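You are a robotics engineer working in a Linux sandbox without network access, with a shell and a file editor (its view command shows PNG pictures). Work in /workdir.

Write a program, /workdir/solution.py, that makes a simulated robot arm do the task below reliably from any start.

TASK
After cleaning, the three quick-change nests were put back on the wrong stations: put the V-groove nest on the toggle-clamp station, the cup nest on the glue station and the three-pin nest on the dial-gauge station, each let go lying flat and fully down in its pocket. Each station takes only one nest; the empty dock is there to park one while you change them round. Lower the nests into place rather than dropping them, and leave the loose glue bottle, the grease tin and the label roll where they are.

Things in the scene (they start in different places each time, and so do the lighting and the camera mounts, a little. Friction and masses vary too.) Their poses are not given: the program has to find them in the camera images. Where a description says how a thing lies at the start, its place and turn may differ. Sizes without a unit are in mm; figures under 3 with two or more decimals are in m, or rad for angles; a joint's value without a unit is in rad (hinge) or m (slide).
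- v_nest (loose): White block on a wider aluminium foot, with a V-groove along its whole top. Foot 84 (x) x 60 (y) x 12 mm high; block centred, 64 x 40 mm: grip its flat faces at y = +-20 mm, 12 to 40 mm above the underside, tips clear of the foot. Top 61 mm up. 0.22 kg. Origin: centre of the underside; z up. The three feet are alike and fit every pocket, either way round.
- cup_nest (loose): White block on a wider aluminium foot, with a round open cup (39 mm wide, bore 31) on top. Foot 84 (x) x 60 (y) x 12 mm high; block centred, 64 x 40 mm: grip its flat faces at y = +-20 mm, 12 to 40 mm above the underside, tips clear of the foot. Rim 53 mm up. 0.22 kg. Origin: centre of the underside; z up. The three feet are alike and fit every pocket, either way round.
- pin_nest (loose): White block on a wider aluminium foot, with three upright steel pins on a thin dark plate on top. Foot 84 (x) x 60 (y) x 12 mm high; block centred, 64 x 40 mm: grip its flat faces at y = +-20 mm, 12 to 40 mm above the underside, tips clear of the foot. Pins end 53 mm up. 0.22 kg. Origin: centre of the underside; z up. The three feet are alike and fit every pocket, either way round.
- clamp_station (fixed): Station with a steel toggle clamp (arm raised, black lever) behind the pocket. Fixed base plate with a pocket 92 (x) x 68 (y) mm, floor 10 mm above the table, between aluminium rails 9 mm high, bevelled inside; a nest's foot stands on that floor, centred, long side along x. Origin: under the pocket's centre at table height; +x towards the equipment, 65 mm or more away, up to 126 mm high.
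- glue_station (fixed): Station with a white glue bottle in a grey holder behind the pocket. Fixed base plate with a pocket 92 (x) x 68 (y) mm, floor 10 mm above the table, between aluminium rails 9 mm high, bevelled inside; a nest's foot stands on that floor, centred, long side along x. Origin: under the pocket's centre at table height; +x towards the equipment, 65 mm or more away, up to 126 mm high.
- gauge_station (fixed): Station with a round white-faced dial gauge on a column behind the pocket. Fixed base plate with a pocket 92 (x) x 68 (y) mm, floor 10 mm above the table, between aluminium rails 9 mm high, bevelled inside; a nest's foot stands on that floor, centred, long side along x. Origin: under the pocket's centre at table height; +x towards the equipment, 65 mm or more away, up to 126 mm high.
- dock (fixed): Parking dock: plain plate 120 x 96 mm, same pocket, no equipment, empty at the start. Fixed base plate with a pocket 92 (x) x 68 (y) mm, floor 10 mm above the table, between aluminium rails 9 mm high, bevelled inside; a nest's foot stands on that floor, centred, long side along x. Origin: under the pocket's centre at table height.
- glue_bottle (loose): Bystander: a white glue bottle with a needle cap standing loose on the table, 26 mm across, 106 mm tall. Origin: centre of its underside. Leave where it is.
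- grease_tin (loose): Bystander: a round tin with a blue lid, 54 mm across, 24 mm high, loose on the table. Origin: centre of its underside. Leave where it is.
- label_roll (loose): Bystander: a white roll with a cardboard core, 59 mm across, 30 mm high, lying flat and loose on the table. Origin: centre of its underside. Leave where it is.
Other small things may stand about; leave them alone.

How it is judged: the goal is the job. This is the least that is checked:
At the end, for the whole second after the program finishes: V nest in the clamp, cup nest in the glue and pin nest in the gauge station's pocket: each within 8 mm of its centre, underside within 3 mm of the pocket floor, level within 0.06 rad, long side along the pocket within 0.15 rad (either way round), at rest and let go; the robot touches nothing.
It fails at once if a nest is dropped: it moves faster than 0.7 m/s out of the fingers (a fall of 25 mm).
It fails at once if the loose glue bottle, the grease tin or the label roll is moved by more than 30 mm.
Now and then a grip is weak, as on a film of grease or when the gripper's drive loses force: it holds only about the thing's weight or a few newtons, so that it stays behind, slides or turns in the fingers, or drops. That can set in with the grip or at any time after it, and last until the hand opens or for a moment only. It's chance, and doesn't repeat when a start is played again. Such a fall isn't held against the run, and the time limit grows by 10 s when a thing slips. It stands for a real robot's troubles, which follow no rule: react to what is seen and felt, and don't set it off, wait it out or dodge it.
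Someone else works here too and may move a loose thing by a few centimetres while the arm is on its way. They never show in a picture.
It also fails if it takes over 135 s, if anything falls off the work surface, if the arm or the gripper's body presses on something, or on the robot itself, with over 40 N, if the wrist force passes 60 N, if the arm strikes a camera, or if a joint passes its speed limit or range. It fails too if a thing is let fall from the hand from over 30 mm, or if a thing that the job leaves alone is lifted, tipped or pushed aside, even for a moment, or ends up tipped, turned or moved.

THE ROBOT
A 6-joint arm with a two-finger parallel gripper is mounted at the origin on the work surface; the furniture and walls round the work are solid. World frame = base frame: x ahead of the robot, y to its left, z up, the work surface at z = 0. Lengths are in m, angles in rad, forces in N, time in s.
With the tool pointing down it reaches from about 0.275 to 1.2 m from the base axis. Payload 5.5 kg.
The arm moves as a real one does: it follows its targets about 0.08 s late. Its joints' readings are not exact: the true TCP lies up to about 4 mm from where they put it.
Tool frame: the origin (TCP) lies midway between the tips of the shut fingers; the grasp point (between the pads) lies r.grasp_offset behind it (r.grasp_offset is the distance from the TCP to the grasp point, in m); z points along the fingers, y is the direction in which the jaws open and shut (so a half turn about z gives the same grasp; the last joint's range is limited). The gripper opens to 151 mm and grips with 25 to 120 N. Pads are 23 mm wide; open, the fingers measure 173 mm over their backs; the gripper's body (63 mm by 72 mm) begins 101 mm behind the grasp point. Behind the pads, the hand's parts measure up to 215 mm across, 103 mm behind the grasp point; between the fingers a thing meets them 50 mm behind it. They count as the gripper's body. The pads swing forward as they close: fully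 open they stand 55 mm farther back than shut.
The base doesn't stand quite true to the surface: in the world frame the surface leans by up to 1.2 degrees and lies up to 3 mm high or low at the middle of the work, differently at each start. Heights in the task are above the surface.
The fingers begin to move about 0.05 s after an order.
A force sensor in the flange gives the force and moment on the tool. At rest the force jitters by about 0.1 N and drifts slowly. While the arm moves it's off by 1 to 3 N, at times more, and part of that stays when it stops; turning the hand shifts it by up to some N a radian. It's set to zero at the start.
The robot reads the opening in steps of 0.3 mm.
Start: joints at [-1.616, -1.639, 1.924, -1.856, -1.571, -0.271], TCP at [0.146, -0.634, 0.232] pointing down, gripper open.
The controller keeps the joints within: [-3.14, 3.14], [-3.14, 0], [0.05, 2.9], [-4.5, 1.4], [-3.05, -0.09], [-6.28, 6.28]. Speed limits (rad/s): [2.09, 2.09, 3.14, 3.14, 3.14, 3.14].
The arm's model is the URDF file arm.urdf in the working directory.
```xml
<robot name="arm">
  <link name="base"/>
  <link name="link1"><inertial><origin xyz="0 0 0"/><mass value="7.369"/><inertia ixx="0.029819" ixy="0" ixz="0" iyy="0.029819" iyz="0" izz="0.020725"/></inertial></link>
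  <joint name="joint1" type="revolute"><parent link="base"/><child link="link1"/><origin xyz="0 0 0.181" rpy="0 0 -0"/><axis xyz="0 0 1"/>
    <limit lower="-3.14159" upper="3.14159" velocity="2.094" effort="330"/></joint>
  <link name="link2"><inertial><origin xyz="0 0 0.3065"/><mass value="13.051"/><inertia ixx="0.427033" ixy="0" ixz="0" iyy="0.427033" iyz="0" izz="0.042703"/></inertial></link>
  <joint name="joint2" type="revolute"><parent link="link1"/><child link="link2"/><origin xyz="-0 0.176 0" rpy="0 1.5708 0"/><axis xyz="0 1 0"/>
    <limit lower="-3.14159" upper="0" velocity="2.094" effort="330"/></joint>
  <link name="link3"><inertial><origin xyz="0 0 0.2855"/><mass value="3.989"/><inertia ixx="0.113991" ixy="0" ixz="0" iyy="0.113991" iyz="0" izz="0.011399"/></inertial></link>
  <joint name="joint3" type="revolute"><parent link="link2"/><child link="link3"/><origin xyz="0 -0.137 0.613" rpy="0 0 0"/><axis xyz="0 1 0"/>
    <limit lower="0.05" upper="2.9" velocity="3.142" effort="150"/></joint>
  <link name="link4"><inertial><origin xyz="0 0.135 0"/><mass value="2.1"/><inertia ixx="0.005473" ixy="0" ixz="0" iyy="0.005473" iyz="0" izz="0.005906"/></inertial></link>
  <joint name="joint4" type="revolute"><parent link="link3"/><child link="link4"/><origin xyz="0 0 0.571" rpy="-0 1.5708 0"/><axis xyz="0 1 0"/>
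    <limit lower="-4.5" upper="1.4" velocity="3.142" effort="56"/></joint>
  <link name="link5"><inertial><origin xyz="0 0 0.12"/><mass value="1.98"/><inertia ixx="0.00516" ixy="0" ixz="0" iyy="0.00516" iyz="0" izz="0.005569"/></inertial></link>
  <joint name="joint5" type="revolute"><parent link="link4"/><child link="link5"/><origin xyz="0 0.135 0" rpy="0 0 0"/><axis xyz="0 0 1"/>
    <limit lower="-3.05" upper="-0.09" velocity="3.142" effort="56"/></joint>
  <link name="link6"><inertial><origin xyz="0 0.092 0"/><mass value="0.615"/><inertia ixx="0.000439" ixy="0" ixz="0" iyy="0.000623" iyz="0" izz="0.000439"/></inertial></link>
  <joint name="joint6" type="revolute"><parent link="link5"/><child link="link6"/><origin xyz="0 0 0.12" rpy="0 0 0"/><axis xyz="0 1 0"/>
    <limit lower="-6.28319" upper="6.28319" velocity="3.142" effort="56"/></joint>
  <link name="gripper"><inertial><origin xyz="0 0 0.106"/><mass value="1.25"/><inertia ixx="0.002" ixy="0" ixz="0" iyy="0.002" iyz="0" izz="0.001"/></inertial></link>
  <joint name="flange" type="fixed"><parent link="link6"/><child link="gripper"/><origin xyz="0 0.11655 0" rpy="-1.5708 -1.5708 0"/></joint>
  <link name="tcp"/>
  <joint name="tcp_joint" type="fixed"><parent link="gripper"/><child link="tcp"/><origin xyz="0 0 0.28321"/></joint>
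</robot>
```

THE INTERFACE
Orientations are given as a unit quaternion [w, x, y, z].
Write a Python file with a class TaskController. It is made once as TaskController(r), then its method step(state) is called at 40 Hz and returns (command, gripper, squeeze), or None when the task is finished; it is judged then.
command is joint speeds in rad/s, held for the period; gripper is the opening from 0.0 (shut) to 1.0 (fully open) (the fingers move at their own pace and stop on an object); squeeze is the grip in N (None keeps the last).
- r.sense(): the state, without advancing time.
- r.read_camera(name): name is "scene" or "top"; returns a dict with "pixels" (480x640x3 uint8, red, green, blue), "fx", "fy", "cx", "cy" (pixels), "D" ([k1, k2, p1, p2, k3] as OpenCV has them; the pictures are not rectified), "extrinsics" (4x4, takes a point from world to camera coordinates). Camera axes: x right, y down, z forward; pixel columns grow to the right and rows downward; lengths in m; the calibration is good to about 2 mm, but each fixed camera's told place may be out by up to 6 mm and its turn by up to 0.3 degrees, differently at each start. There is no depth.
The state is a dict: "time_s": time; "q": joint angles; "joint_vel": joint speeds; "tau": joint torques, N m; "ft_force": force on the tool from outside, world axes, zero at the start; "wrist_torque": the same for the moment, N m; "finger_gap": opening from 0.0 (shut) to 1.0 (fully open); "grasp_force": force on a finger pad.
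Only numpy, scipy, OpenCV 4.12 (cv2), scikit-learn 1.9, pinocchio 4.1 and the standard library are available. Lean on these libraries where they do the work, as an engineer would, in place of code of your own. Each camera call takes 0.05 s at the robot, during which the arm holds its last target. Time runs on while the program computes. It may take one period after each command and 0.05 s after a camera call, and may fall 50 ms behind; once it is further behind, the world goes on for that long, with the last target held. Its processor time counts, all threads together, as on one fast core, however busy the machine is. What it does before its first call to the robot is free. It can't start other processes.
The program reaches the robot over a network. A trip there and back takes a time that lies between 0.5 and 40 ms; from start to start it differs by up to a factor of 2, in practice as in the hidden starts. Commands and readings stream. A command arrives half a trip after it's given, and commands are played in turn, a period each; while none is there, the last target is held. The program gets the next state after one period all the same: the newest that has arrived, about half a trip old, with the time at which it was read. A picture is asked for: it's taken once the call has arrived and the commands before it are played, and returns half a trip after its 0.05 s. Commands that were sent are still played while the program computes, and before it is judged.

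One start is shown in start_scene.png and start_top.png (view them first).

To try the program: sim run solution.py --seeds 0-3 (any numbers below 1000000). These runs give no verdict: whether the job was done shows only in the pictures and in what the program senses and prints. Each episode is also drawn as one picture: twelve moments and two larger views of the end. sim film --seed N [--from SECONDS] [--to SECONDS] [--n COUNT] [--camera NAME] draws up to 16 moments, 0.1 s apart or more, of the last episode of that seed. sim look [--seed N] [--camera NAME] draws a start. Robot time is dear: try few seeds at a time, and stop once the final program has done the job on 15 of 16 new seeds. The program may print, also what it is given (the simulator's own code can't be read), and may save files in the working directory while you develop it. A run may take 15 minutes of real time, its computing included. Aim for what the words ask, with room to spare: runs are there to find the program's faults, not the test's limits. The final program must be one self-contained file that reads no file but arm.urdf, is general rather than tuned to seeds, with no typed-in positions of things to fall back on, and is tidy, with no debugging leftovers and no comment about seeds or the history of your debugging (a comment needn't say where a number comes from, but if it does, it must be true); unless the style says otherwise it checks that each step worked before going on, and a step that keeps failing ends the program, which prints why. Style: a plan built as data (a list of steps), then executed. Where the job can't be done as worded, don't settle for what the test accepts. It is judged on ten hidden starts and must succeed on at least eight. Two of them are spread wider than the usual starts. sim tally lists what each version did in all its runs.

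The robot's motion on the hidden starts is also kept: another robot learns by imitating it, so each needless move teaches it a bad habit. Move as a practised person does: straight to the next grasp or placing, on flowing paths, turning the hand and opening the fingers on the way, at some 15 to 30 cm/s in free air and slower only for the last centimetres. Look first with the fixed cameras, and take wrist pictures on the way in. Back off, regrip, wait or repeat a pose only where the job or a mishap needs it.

View /workdir/start_scene.png

View /workdir/start_top.png

```bash
cd /workdir; ls -la; cat arm.urdf | head -60; sim --help; nproc; python3 -V
```

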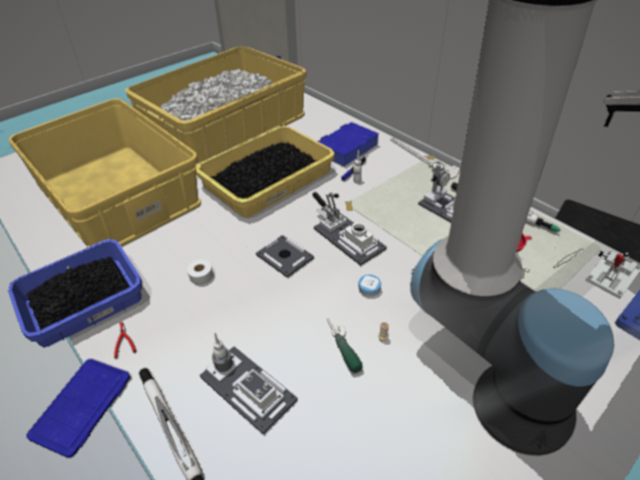

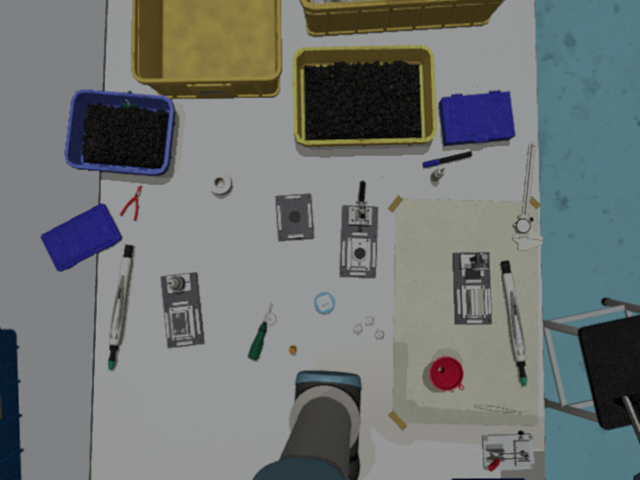

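```text
total 764
drwxr-xr-x  3 agent agent   4096 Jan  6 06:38 .
drwxr-xr-x 23 root  root    4096 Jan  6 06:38 ..
-rw-r--r--  1 agent agent   2863 Jan  1  1970 arm.urdf
drwxr-xr-x  2 agent agent   4096 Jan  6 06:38 pics
-rw-r--r--  1 agent agent 357558 Jan  1  1970 start_scene.png
-rw-r--r--  1 agent agent 404667 Jan  1  1970 start_top.png
<robot name="arm">
  <link name="base"/>
  <link name="link1"><inertial><origin xyz="0 0 0"/><mass value="7.369"/><inertia ixx="0.029819" ixy="0" ixz="0" iyy="0.029819" iyz="0" izz="0.020725"/></inertial></link>
  <joint name="joint1" type="revolute"><parent link="base"/><child link="link1"/><origin xyz="0 0 0.181" rpy="0 0 -0"/><axis xyz="0 0 1"/>
    <limit lower="-3.14159" upper="3.14159" velocity="2.094" effort="330"/></joint>
  <link name="link2"><inertial><origin xyz="0 0 0.3065"/><mass value="13.051"/><inertia ixx="0.427033" ixy="0" ixz="0" iyy="0.427033" iyz="0" izz="0.042703"/></inertial></link>
  <joint name="joint2" type="revolute"><parent link="link1"/><child link="link2"/><origin xyz="-0 0.176 0" rpy="0 1.5708 0"/><axis xyz="0 1 0"/>
    <limit lower="-3.14159" upper="0" velocity="2.094" effort="330"/></joint>
  <link name="link3"><inertial><origin xyz="0 0 0.2855"/><mass value="3.989"/><inertia ixx="0.113991" ixy="0" ixz="0" iyy="0.113991" iyz="0" izz="0.011399"/></inertial></link>
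  <joint name="joint3" type="revolute"><parent link="link2"/><child link="link3"/><origin xyz="0 -0.137 0.613" rpy="0 0 0"/><axis xyz="0 1 0"/>
    <limit lower="0.05" upper="2.9" velocity="3.142" effort="150"/></joint>
  <link name="link4"><inertial><origin xyz="0 0.135 0"/><mass value="2.1"/><inertia ixx="0.005473" ixy="0" ixz="0" iyy="0.005473" iyz="0" izz="0.005906"/></inertial></link>
  <joint name="joint4" type="revolute"><parent link="link3"/><child link="link4"/><origin xyz="0 0 0.571" rpy="-0 1.5708 0"/><axis xyz="0 1 0"/>
    <limit lower="-4.5" upper="1.4" velocity="3.142" effort="56"/></joint>
  <link name="link5"><inertial><origin xyz="0 0 0.12"/><mass value="1.98"/><inertia ixx="0.00516" ixy="0" ixz="0" iyy="0.00516" iyz="0" izz="0.005569"/></inertial></link>
  <joint name="joint5" type="revolute"><parent link="link4"/><child link="link5"/><origin xyz="0 0.135 0" rpy="0 0 0"/><axis xyz="0 0 1"/>
    <limit lower="-3.05" upper="-0.09" velocity="3.142" effort="56"/></joint>
  <link name="link6"><inertial><origin xyz="0 0.092 0"/><mass value="0.615"/><inertia ixx="0.000439" ixy="0" ixz="0" iyy="0.000623" iyz="0" izz="0.000439"/></inertial></link>
  <joint name="joint6" type="revolute"><parent link="link5"/><child link="link6"/><origin xyz="0 0 0.12" rpy="0 0 0"/><axis xyz="0 1 0"/>
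    <limit lower="-6.28319" upper="6.28319" velocity="3.142" effort="56"/></joint>
  <link name="gripper"><inertial><origin xyz="0 0 0.106"/><mass value="1.25"/><inertia ixx="0.002" ixy="0" ixz="0" iyy="0.002" iyz="0" izz="0.001"/></inertial></link>
  <joint name="flange" type="fixed"><parent link="link6"/><child link="gripper"/><origin xyz="0 0.11655 0" rpy="-1.5708 -1.5708 0"/></joint>
  <link name="tcp"/>
  <joint name="tcp_joint" type="fixed"><parent link="gripper"/><child link="tcp"/><origin xyz="0 0 0.28321"/></joint>
</robot>usage: sim [-h] {run,look,film,tally} ...

positional arguments:
  {run,look,film,tally}

options:
  -h, --help            show this help message and exit
4
Python 3.13.15
```

```bash
cd /workdir; for c in run look film tally; do sim $c --help; done; ls pics; python3 -c "import matplotlib; print(matplotlib.__version__)"; pip list 2>/dev/null
```

```text
usage: sim run [-h] [--seeds SEEDS] [--film] program

positional arguments:
  program

options:
  -h, --help     show this help message and exit
  --seeds SEEDS
  --film
usage: sim look [-h] [--seed SEED] [--camera CAMERA]

options:
  -h, --help       show this help message and exit
  --seed SEED
  --camera CAMERA
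usage: sim film [-h] [--seed SEED] [--from START] [--to STOP] [--n N]
                [--camera CAMERA]

options:
  -h, --help       show this help message and exit
  --seed SEED
  --from START
  --to STOP
  --n N
  --camera CAMERA
usage: sim tally [-h] [program]

positional arguments:
  program

options:
  -h, --help  show this help message and exit
Traceback (most recent call last):
  File "<string>", line 1, in <module>
    import matplotlib; print(matplotlib.__version__)
    ^^^^^^^^^^^^^^^^^
ModuleNotFoundError: No module named 'matplotlib'
```

```bash
cd /workdir; time sim look --seed 1; sim look --seed 2 --camera top; ls -la pics
```

```text
picture: /workdir/pics/look_1.png
picture: /workdir/pics/look_2.png
total 748
drwxr-xr-x 2 agent agent   4096 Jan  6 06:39 .
drwxr-xr-x 3 agent agent   4096 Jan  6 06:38 ..
-rw-r--r-- 1 agent agent 349036 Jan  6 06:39 look_1.png
-rw-r--r-- 1 agent agent 401805 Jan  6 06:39 look_2.png

real	0m23.463s
user	0m0.030s
sys	0m0.009s
```

View /workdir/pics/look_1.png

View /workdir/pics/look_2.png

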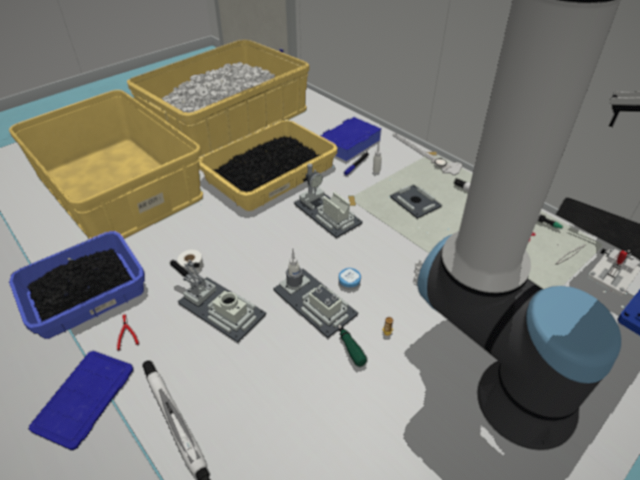

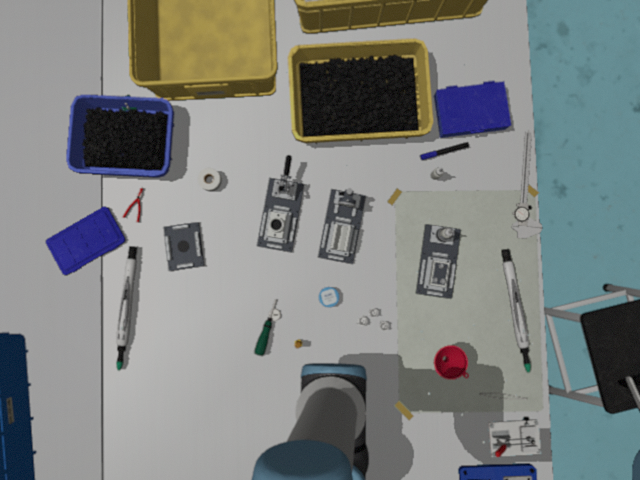

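```bash
cd /workdir; mkdir -p dev data; cat > dev/grab.py <<'E'
import numpy as np, pickle, time, os
class TaskController:
    def __init__(s, r):
        s.r=r
    def step(s, st):
        d={'state':st,'go':s.r.grasp_offset}
        d['top']=[s.r.read_camera('top') for _ in range(2)]
        d['scene']=[s.r.read_camera('scene') for _ in range(2)]
        n='data/g_%d.pkl'%(time.time()*1000)
        pickle.dump(d,open(n,'wb'))
        print(n, st, s.r.grasp_offset, [a for a in dir(s.r) if a[0]!='_'])
        for c in ('top','scene'): print({k:v for k,v in d[c][0].items() if k!='pixels'})
        return None
E
time sim run dev/grab.py --seeds 0-1; ls data pics
```

```text
seed 0: ran (1.93 s, 0.41 s of it while the program computed)
  peaks (forces smoothed over 0.04 s; joint_speed as a share of its limit): {'wrist_N': 0.03, 'joint_speed': 0.0}
  printed:
    data/g_1799217707921.pkl {'time_s': 0.0, 'q': array([-1.6160015 , -1.63870062,  1.92420272, -1.85629945, -1.57079808,
           -0.27100374]), 'joint_vel': array([ 0.00145012, -0.00068434, -0.0027956 , -0.00087584, -0.00280039,
           -0.00014268]), 'tau': array([-2.83071307e-01, -3.95661982e+01, -4.73334049e+01, -4.62215812e+00,
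            1.05498285e-02,  2.15614422e-02]), 'ft_force': array([0., 0., 0.]), 'wrist_torque': array([-7.89015563e-05, -1.11017010e-03,  6.71553441e-04]), 'grasp_force': 0.0, 'finger_gap': 1.0003846153846154} 0.018 ['IKError', 'grasp_offset', 'read_camera', 'sense']
    {'fx': 543.885104068925, 'fy': 543.885104068925, 'cx': 320.8134353028995, 'cy': 245.38944204345634, 'D': array([-0.01435979,  0.        ,  0.        ,  0.        ,  0.        ]), 'extrinsics': array([[ 0.00267896, -0.99995069, -0.00956293,  0.02482033],
           [-0.99740503, -0.00198389, -0.07196715,  0.56957438],
           [ 0.07194463,  0.00973091, -0.99736116,  1.39132028],
           [ 0.        ,  0.        ,  0.        ,  1.        ]])}
    {'fx': 475.7268613494087, 'fy': 475.7268613494087, 'cx': 319.48089780082915, 'cy': 242.7527329326797, 'D': array([-0.05193565,  0.        ,  0.        ,  0.        ,  0.        ]), 'extrinsics': array([[-0.69970307, -0.71390015, -0.0276078 ,  0.37127601],
           [-0.48172455,  0.49997667, -0.7196977 ,  0.28879014],
           [ 0.52759555, -0.49027534, -0.69373844,  0.91543966],
           [ 0.        ,  0.        ,  0.        ,  1.        ]])}
seed 1: ran (1.92 s, 0.4 s of it while the program computed)
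  peaks (forces smoothed over 0.04 s; joint_speed as a share of its limit): {'wrist_N': 0.04, 'joint_speed': 0.0}
  printed:
    data/g_1799217688749.pkl {'time_s': 0.0, 'q': array([-1.61599973, -1.63869895,  1.92420022, -1.85630132, -1.57079764,
           -0.27099922]), 'joint_vel': array([-0.000666  ,  0.00056253, -0.00236775, -0.0001443 ,  0.00269908,
            0.00241569]), 'tau': array([  0.80874928, -40.70875847, -47.0990151 ,  -4.57317248,
             0.1189784 ,   0.0504066 ]), 'ft_force': array([0., 0., 0.]), 'wrist_torque': array([0.0128675 , 0.00857784, 0.00484862]), 'grasp_force': 0.0, 'finger_gap': 1.0003846153846154} 0.018 ['IKError', 'grasp_offset', 'read_camera', 'sense']
    {'fx': 543.885104068925, 'fy': 543.885104068925, 'cx': 320.8134353028995, 'cy': 245.38944204345634, 'D': array([-0.01435979,  0.        ,  0.        ,  0.        ,  0.        ]), 'extrinsics': array([[-0.0192008 , -0.99979429,  0.0065349 ,  0.01930457],
           [-0.9992887 ,  0.01897809, -0.03258722,  0.53641467],
           [ 0.03245649, -0.00715596, -0.99944753,  1.40615715],
           [ 0.        ,  0.        ,  0.        ,  1.        ]])}
    {'fx': 475.7268613494087, 'fy': 475.7268613494087, 'cx': 319.48089780082915, 'cy': 242.7527329326797, 'D': array([-0.05193565,  0.        ,  0.        ,  0.        ,  0.        ]), 'extrinsics': array([[-0.66457909, -0.74718206,  0.00732159,  0.40478433],
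           [-0.52235812,  0.45755901, -0.71957053,  0.31403993],
           [ 0.53430013, -0.48203602, -0.69438077,  0.91176805],
           [ 0.        ,  0.        ,  0.        ,  1.        ]])}
2 run
data:
g_1799217688749.pkl
g_1799217707921.pkl

pics:
look_1.png
look_2.png

real	1m26.413s
user	0m0.038s
sys	0m0.091s
```

```bash
cd /workdir; mv data/g_1799217707921.pkl data/s0.pkl; mv data/g_1799217688749.pkl data/s1.pkl
sed -i '/for c in/d; s/print(n,.*/print(n)/' dev/grab.py
sim run dev/grab.py --seeds 2-11 > dev/out.txt; python3 - <<'E'
import re,os
t=open('dev/out.txt').read()
for s,f in re.findall(r'seed (\d+):.*?(data/g_\d+.pkl)',t,re.S): os.rename(f,f'data/s{s}.pkl')
E
ls data
cat > dev/u.py <<'E'
import pickle,numpy as np,cv2
def load(s): return pickle.load(open(f'/workdir/data/s{s}.pkl','rb'))
def proj(c,P):
    P=np.asarray(P,float);E=c['extrinsics'];Q=P@E[:3,:3].T+E[:3,3]
    x=Q[...,0]/Q[...,2];y=Q[...,1]/Q[...,2];k=1+c['D'][0]*(x*x+y*y)
    return np.stack([c['fx']*x*k+c['cx'],c['fy']*y*k+c['cy']],-1)
def ortho(c,img,x0,x1,y0,y1,res,z):
    X,Y=np.meshgrid(np.arange(x1,x0,-res),np.arange(y1,y0,-res),indexing='ij')
    uv=proj(c,np.stack([X,Y,X*0+z],-1)).astype(np.float32)
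    return cv2.remap(img,uv[...,0],uv[...,1],cv2.INTER_CUBIC)
def save(n,im): cv2.imwrite(n,im[...,::-1] if im.ndim==3 else im)
E
cd dev; python3 - <<'E'
from u import *
ims=[]
for s in range(12):
    d=load(s);c=d['top'][0]
    print(np.std(c['pixels'].astype(float)-d['top'][1]['pixels']))
    ims.append(ortho(c,c['pixels'],0.22,0.78,-0.55,0.55,0.002,0.01))
save('../pics/a.png',np.vstack([np.hstack(ims[i:i+3]) for i in range(0,12,3)]))
E
```

View /workdir/pics/a.png

```text
s0.pkl
s1.pkl
s10.pkl
s11.pkl
s2.pkl
s3.pkl
s4.pkl
s5.pkl
s6.pkl
s7.pkl
s8.pkl
s9.pkl
1.6724883958374228
1.795751910090432
1.7895098334167174
1.7819717364432581
1.7114839947966611
1.7979339588401617
1.7719196819283412
2.014059452851907
1.7387972581179947
1.7802884029431065
1.5876714058108663
1.7405080224175897
```

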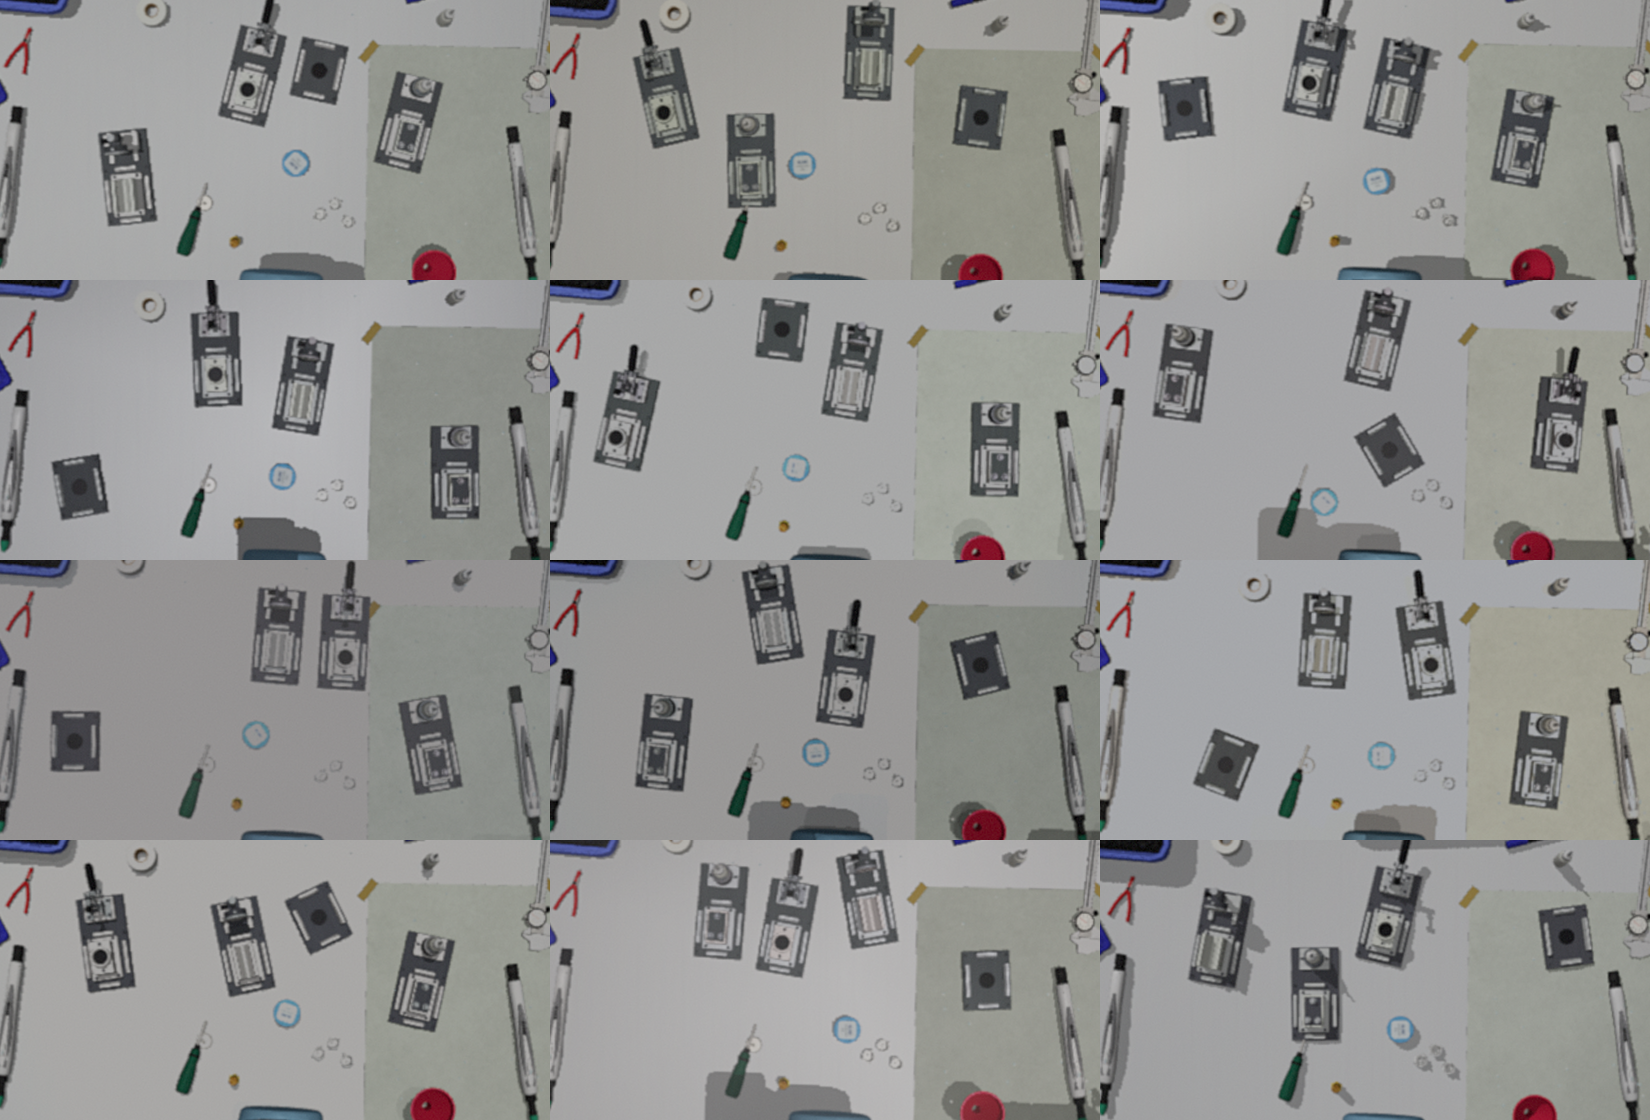

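```bash
cd /workdir/dev; cat >> u.py <<'E'
def patch(c,img,pose,z,xr=(-.08,.18),yr=(-.07,.07),res=.0005):
    X,Y=np.meshgrid(np.arange(xr[1],xr[0],-res),np.arange(yr[1],yr[0],-res),indexing='ij')
    cs,sn=np.cos(pose[2]),np.sin(pose[2])
    uv=proj(c,np.stack([pose[0]+cs*X-sn*Y,pose[1]+sn*X+cs*Y,X*0+z],-1)).astype(np.float32)
    return cv2.remap(img,uv[...,0],uv[...,1],cv2.INTER_CUBIC)
E
python3 - <<'E'
from u import *
d=load(3)
c=d['top'][0];im=((c['pixels'].astype(float)+d['top'][1]['pixels'])/2).astype(np.uint8)
a=cv2.resize(im[140:360,130:500],None,fx=4.5,fy=4.5,interpolation=cv2.INTER_CUBIC)
c=d['scene'][0];im=((c['pixels'].astype(float)+d['scene'][1]['pixels'])/2).astype(np.uint8)
b=cv2.resize(im[140:440,130:500],None,fx=4.5,fy=4.5,interpolation=cv2.INTER_CUBIC)
save('../pics/a.png',cv2.convertScaleAbs(a,alpha=1.3));save('../pics/b.png',cv2.convertScaleAbs(b,alpha=1.3))
E
```

View /workdir/pics/a.png

View /workdir/pics/b.png

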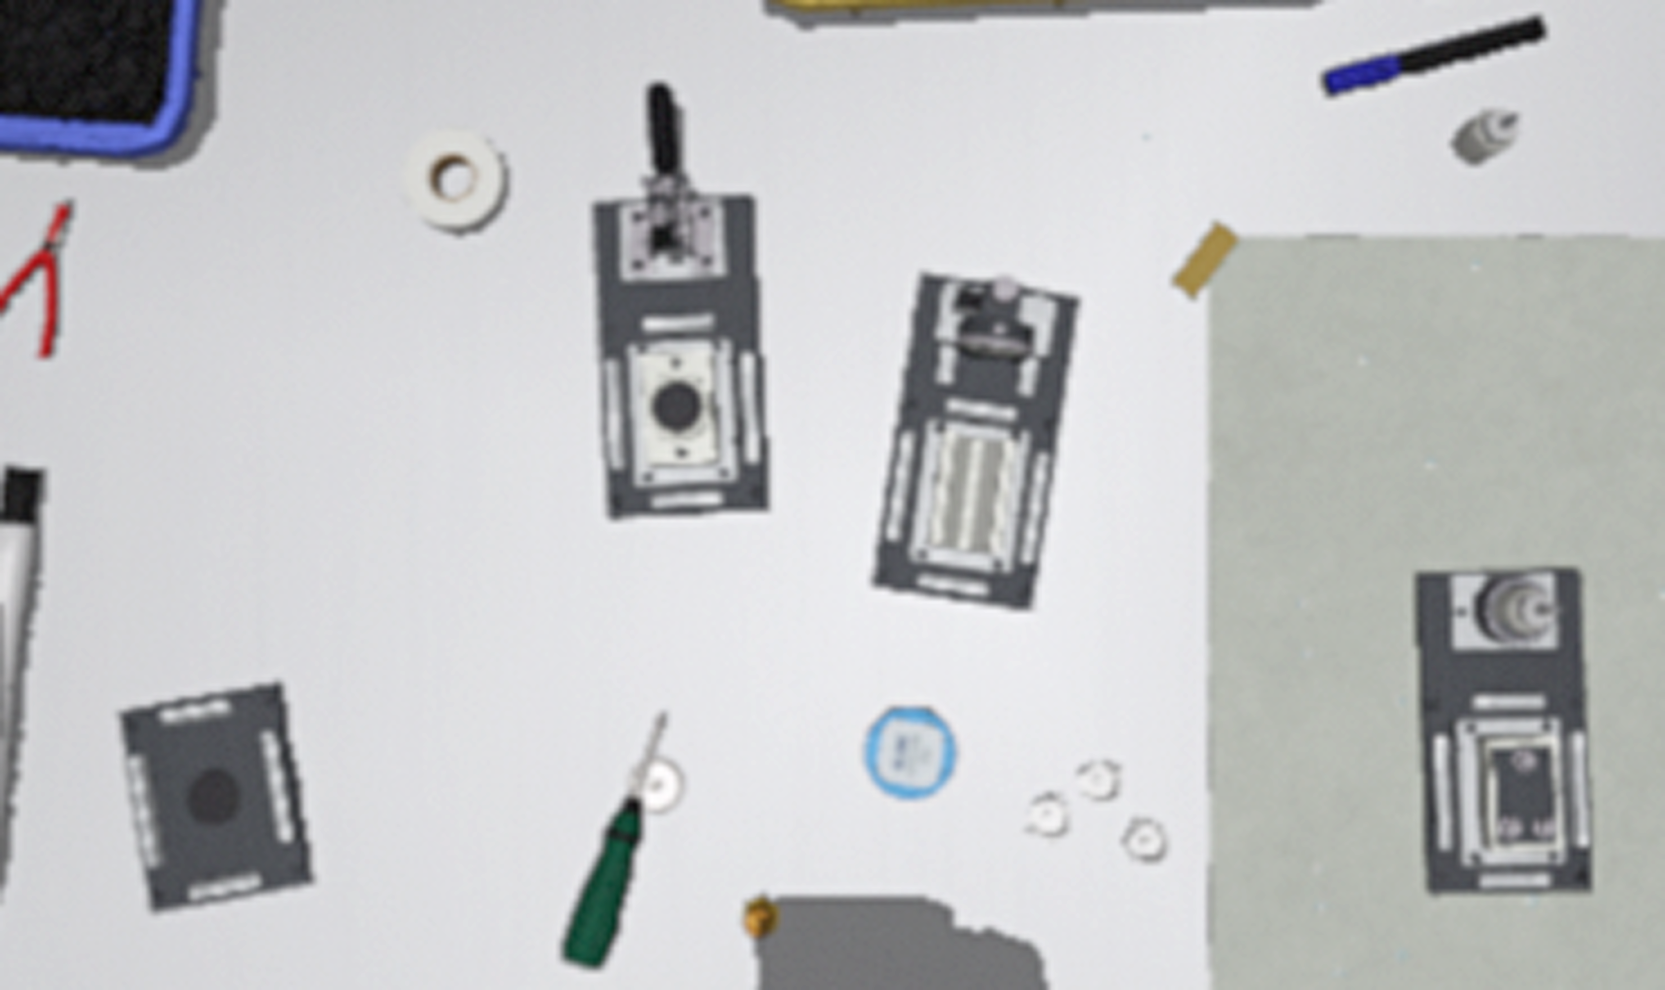

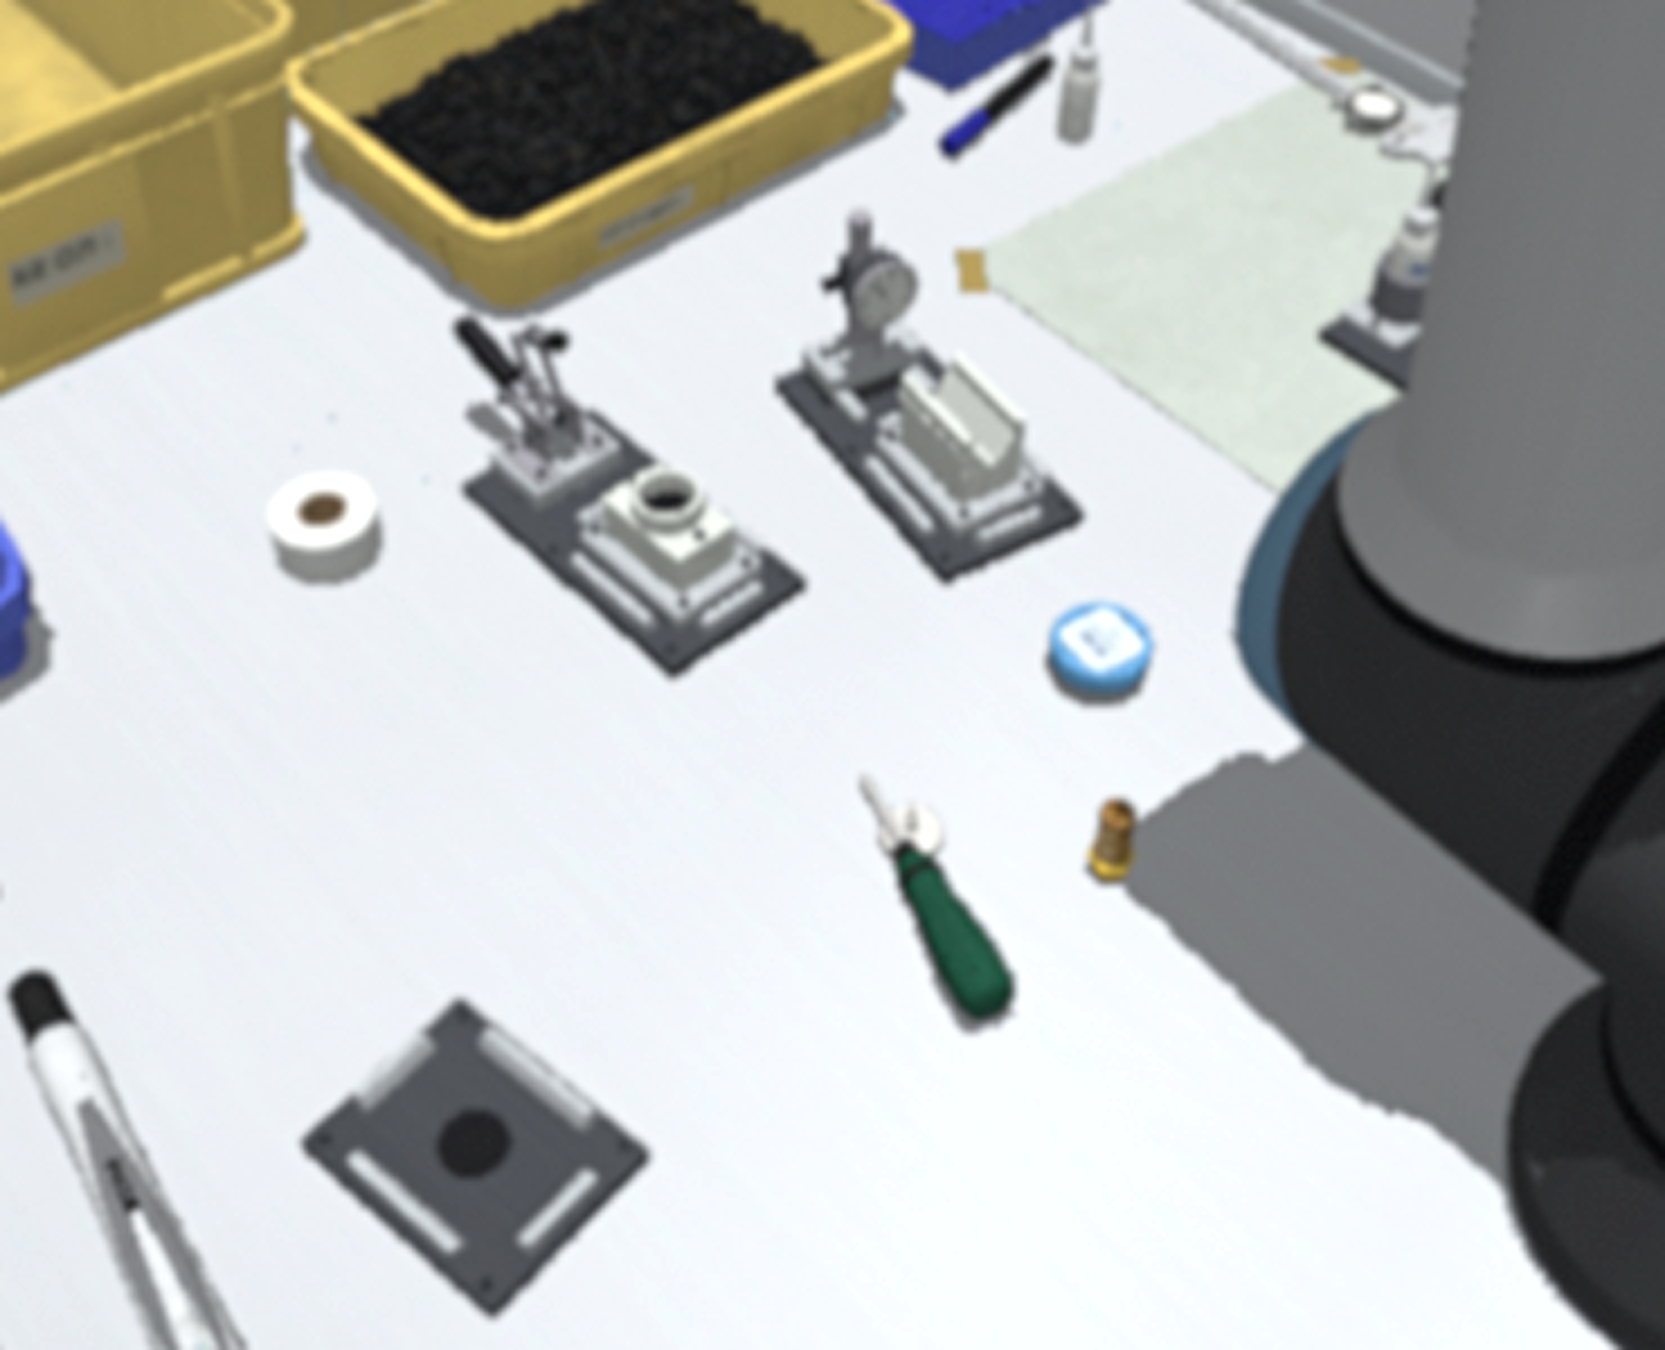

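```bash
cd /workdir/dev; cat > coarse.py <<'E'
from u import *
import time
from scipy.optimize import minimize
from scipy.ndimage import map_coordinates, gaussian_filter
def tmpl(X,Y):
    ax,ay=abs(X),abs(Y)
    t=np.where((ax<.060)&(ay<.048),0.,1.)
    t[(ax>.048)&(ax<.056)&(ay<.021)]=1
    t[(ay>.036)&(ay<.044)&(ax<.033)]=1
    m=((ax>.044)|(ay>.033))&(ax<.060)&(ay<.056)
    return t,m
def gray(d,c): return np.mean([x['pixels'].astype(np.float32).mean(2) for x in d[c]],0)
def detect(d):
    c=d['top'][0];res=.003
    o=np.log(ortho(c,gray(d,'top'),.2,.95,-.6,.6,res,.015).clip(10))
    g=np.arange(27,-28,-1)*res
    best=np.full(o.shape,-1.);ang=best*0
    for a in np.radians(np.arange(-90,90,5)):
        gg=np.arange(82,-83,-1)*res/3
        X,Y=np.meshgrid(gg,gg,indexing='ij')
        t,m=tmpl(np.cos(a)*X+np.sin(a)*Y,-np.sin(a)*X+np.cos(a)*Y)
        t=cv2.resize(cv2.GaussianBlur(t,(0,0),2),(55,55),interpolation=cv2.INTER_AREA).astype(np.float32);m=(cv2.resize(m*1.,(55,55),interpolation=cv2.INTER_AREA)>.5).astype(np.float32)
        s=np.nan_to_num(cv2.matchTemplate(cv2.copyMakeBorder(o,27,27,27,27,cv2.BORDER_REPLICATE),t,cv2.TM_CCOEFF_NORMED,mask=m),nan=0,posinf=0,neginf=0)
        ang[s>best]=a;best=np.maximum(best,s)
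    out=[]
    for k in range(6):
        i,j=np.unravel_index(best.argmax(),best.shape)
        out.append((.95-i*res,.6-j*res,ang[i,j],best[i,j]));best[max(i-25,0):i+25,max(j-25,0):j+25]=-1
    return out
def refine(d,p):
    X,Y=np.meshgrid(np.arange(-.06,.0601,.001),np.arange(-.06,.0601,.001),indexing='ij')
    t,m=tmpl(X,Y);t=gaussian_filter(t,2)[m];X=X[m];Y=Y[m];g=gray(d,'top')
    def f(p):
        cs,sn=np.cos(p[2]),np.sin(p[2])
        uv=proj(d['top'][0],np.stack([p[0]+cs*X-sn*Y,p[1]+sn*X+cs*Y,X*0+.015],-1))
        return -np.corrcoef(map_coordinates(g,uv.T[::-1],order=1),t)[0,1]
    r=minimize(f,p,method='Nelder-Mead',options=dict(initial_simplex=np.vstack([p,p+np.diag([.002,.002,.03])]),xatol=1e-5))
    return r.x
if __name__=='__main__':
    R={}
    for s in range(12):
        d=load(s);t=time.time();o=detect(d);print(s,round(time.time()-t,2),np.round([x[3] for x in o],2))
        R[s]=[refine(d,np.array(x[:3])) for x in o[:4]]
    pickle.dump(R,open('coarse.pkl','wb'))
    rows=[]
    for s in range(12):
        d=load(s);rows+= [patch(d['top'][0],d['top'][0]['pixels'],p,.015,res=.001) for p in R[s]]
    save('../pics/a.png',np.vstack([np.hstack(rows[i:i+12]) for i in range(0,48,12)]))
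E
python3 coarse.py
```

View /workdir/pics/a.png

```text
0 4.55 [0.93 0.88 0.88 0.78 0.48 0.48]
1 4.29 [0.93 0.86 0.86 0.76 0.54 0.48]
2 4.27 [0.93 0.83 0.83 0.61 0.52 0.52]
3 4.73 [0.91 0.88 0.84 0.8  0.51 0.5 ]
4 4.3 [0.92 0.88 0.86 0.76 0.51 0.5 ]
5 4.16 [0.91 0.91 0.8  0.72 0.48 0.48]
6 4.89 [0.95 0.91 0.84 0.84 0.48 0.46]
7 6.73 [0.92 0.88 0.84 0.8  0.49 0.48]
8 5.73 [0.9  0.89 0.87 0.8  0.49 0.48]
9 4.14 [0.92 0.88 0.84 0.81 0.48 0.46]
10 6.07 [0.93 0.91 0.89 0.77 0.48 0.48]
11 4.51 [0.89 0.85 0.83 0.72 0.49 0.48]
```

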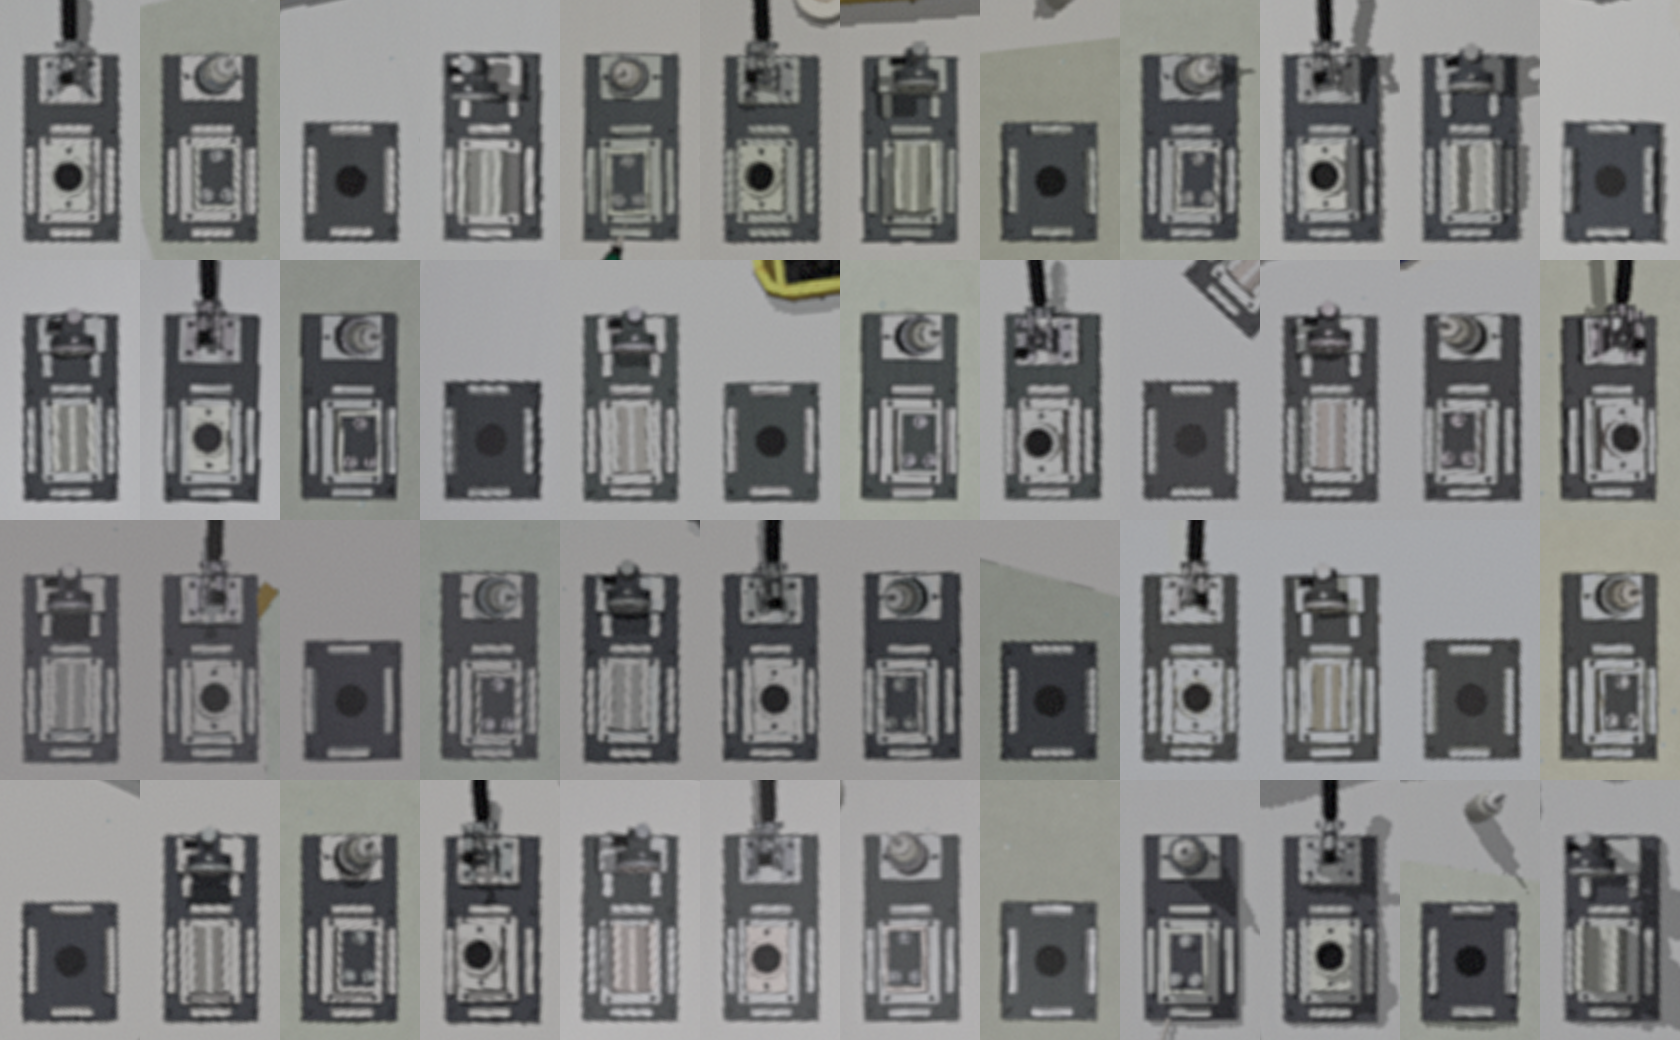

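```bash
cd /workdir; python3 -c "
import pickle,numpy as np
print(np.round(pickle.load(open('dev/coarse.pkl','rb'))[3],4))"
cat > dev/exp1.py <<'E'
import numpy as np, pickle, pinocchio as pin, time
DT=.025
class TaskController:
    def __init__(s, r):
        s.r=r; s.m=pin.buildModelFromUrdf('arm.urdf'); s.d=s.m.createData(); s.f=s.m.getFrameId('tcp')
        s.g=s.run(); s.log=[]; s.pics=[]; s.grip=1.; s.sq=60; s.tag=''
    def fk(s,q):
        pin.framesForwardKinematics(s.m,s.d,q); return s.d.oMf[s.f].copy()
    def ik(s,p,q):
        c,n=np.cos(p[3]),np.sin(p[3]); R=np.array([[c,n,0],[n,-c,0],[0,0,-1.]])
        for _ in range(4):
            T=s.fk(q); e=np.r_[p[:3]-T.translation,pin.log3(R@T.rotation.T)]
            q=q+np.linalg.solve(pin.computeFrameJacobian(s.m,s.d,q,s.f,pin.LOCAL_WORLD_ALIGNED),e)
        return q
    def to(s,p):
        q=s.ik(p,s.q); v=(q-s.q)/DT; s.q=q; s.p=p; return v
    def move(s,p,T):
        p0=s.p.copy(); n=int(T/DT)
        for i in range(1,n+1):
            u=i/n; yield s.to(p0+(np.array(p)-p0)*(10*u**3-15*u**4+6*u**5))
    def wait(s,T):
        for _ in range(int(T/DT)): yield np.zeros(6)
    def pic(s):
        t=s.r.sense()['time_s']
        s.pics.append(dict(top=[s.r.read_camera('top')],scene=[s.r.read_camera('scene')],state=s.r.sense(),tag=s.tag)); print(s.tag,t,s.pics[-1]['state']['time_s'])
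    def guard(s,d,v,dist,F):
        f0=s.st['ft_force'].copy(); d=np.array(d,float)
        for _ in range(int(dist/v/DT)):
            if -(s.st['ft_force']-f0)@d[:3]>F: break
            yield s.to(s.p+d*v*DT)
    def run(s):
        s.q=s.st['q'].copy(); T=s.fk(s.q); s.p=np.r_[T.translation,np.arctan2(T.rotation[1,0],T.rotation[0,0])]; print(T,s.p)
        R=pickle.load(open('dev/coarse.pkl','rb'))[3]; V,C,P,D=R
        k=np.round(s.p[3]/np.pi)*np.pi
        at=lambda f,z:np.array([f[0],f[1],z,f[2]+k])
        s.grip=.47
        for n,f in (('P',P),('V',V),('C',C)):
            s.tag='hover'+n; yield from s.move(at(f,.16),2.2); yield from s.wait(.3); s.pic()
        s.tag='down'; yield from s.move(at(C,.03),1.2); yield from s.wait(.3); s.pic()
        s.tag='close'; s.grip=0; yield from s.wait(1.2); s.pic()
        s.tag='lift'; yield from s.move(at(C,.12),1); yield from s.wait(.3); s.pic()
        s.tag='carry'; yield from s.move(at(D,.12),2);yield from s.move(at(D,.055),.8); yield from s.wait(.3); s.pic()
        s.tag='lower'; yield from s.guard([0,0,-1,0],.015,.04,4); yield from s.wait(.4); s.pic()
        p0=s.p.copy()
        s.tag='up'; yield from s.move(p0+[0,0,.003,0],.3); yield from s.wait(.2); p1=s.p.copy()
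        c,n=np.cos(D[2]),np.sin(D[2])
        for d in ([c,n,0,0],[-c,-n,0,0],[-n,c,0,0],[n,-c,0,0]):
            s.tag='side'; yield from s.guard(d,.01,.012,4); yield from s.wait(.3); print(d,(s.p-p1)[:3]@d[:3],s.st['ft_force'])
            s.tag='back'; yield from s.move(p1,.4); yield from s.wait(.1)
        s.tag='lower2'; yield from s.move(p0,.3)
        s.tag='open'; s.grip=.47; yield from s.wait(.7)
        s.tag='away'; yield from s.move(at(D,.16),1); s.pic()
        yield from s.move(at(P,.16),2.5);yield from s.move(at(P,.04),1); yield from s.wait(.3); s.tag='downP'; s.pic()
        pickle.dump((s.log,s.pics),open('data/exp1.pkl','wb'))
    def step(s,st):
        s.st=st
        v=next(s.g,None)
        if v is None: return None
        s.log.append(dict(st,tag=s.tag,p=s.p.copy(),qc=s.q.copy(),x=s.fk(st['q']).translation))
        return v,s.grip,s.sq
E
sim run dev/exp1.py --seeds 3
```

```text
[[ 0.5366 -0.0489 -0.1687]
 [ 0.5891  0.117   0.0456]
 [ 0.3624 -0.3593  0.0069]
 [ 0.3668  0.3913  0.1692]]
seed 3: ran (30.74 s, 0.12 s of it while the program computed)
  peaks (forces smoothed over 0.04 s; joint_speed as a share of its limit): {'wrist_N': 21.05, 'joint_speed': 0.77}
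  printed:
      R =
        0.223887    -0.974615 -2.33102e-06
       -0.974615    -0.223887   3.3345e-06
    -3.77174e-06  1.52529e-06           -1
      p =  0.145521 -0.633517   0.23201
     [ 0.14552111 -0.63351701  0.2320099  -1.34499527]
    hoverP 2.475 2.6
    hoverV 5.075 5.2583
    hoverC 7.7333 7.8583
    down 9.3083 9.425
    close 10.6 10.725
    lift 12.0 12.1167
    carry 15.1917 15.3083
    lower 17.6083 17.725
    [np.float64(0.9857175230144545), np.float64(0.1684071400572088), 0, 0] 0.008999999999999024 [-7.83711186  0.68054676 -1.72299564]
    [np.float64(-0.9857175230144545), np.float64(-0.1684071400572088), 0, 0] 0.0019999999999997828 [ 5.97470677  1.93588596 -4.52686407]
    [np.float64(-0.1684071400572088), np.float64(0.9857175230144545), 0, 0] 0.008999999999999023 [ 0.11986639 -8.76871613 -1.38476165]
    [np.float64(0.1684071400572088), np.float64(-0.9857175230144545), 0, 0] 0.0012499999999998643 [-3.132181   10.06364534 -4.64065431]
    away 25.375 25.4917
    downP 29.2667 29.3833
seed 3 drawn, picture: /workdir/pics/film_13_3.png
1 run
```

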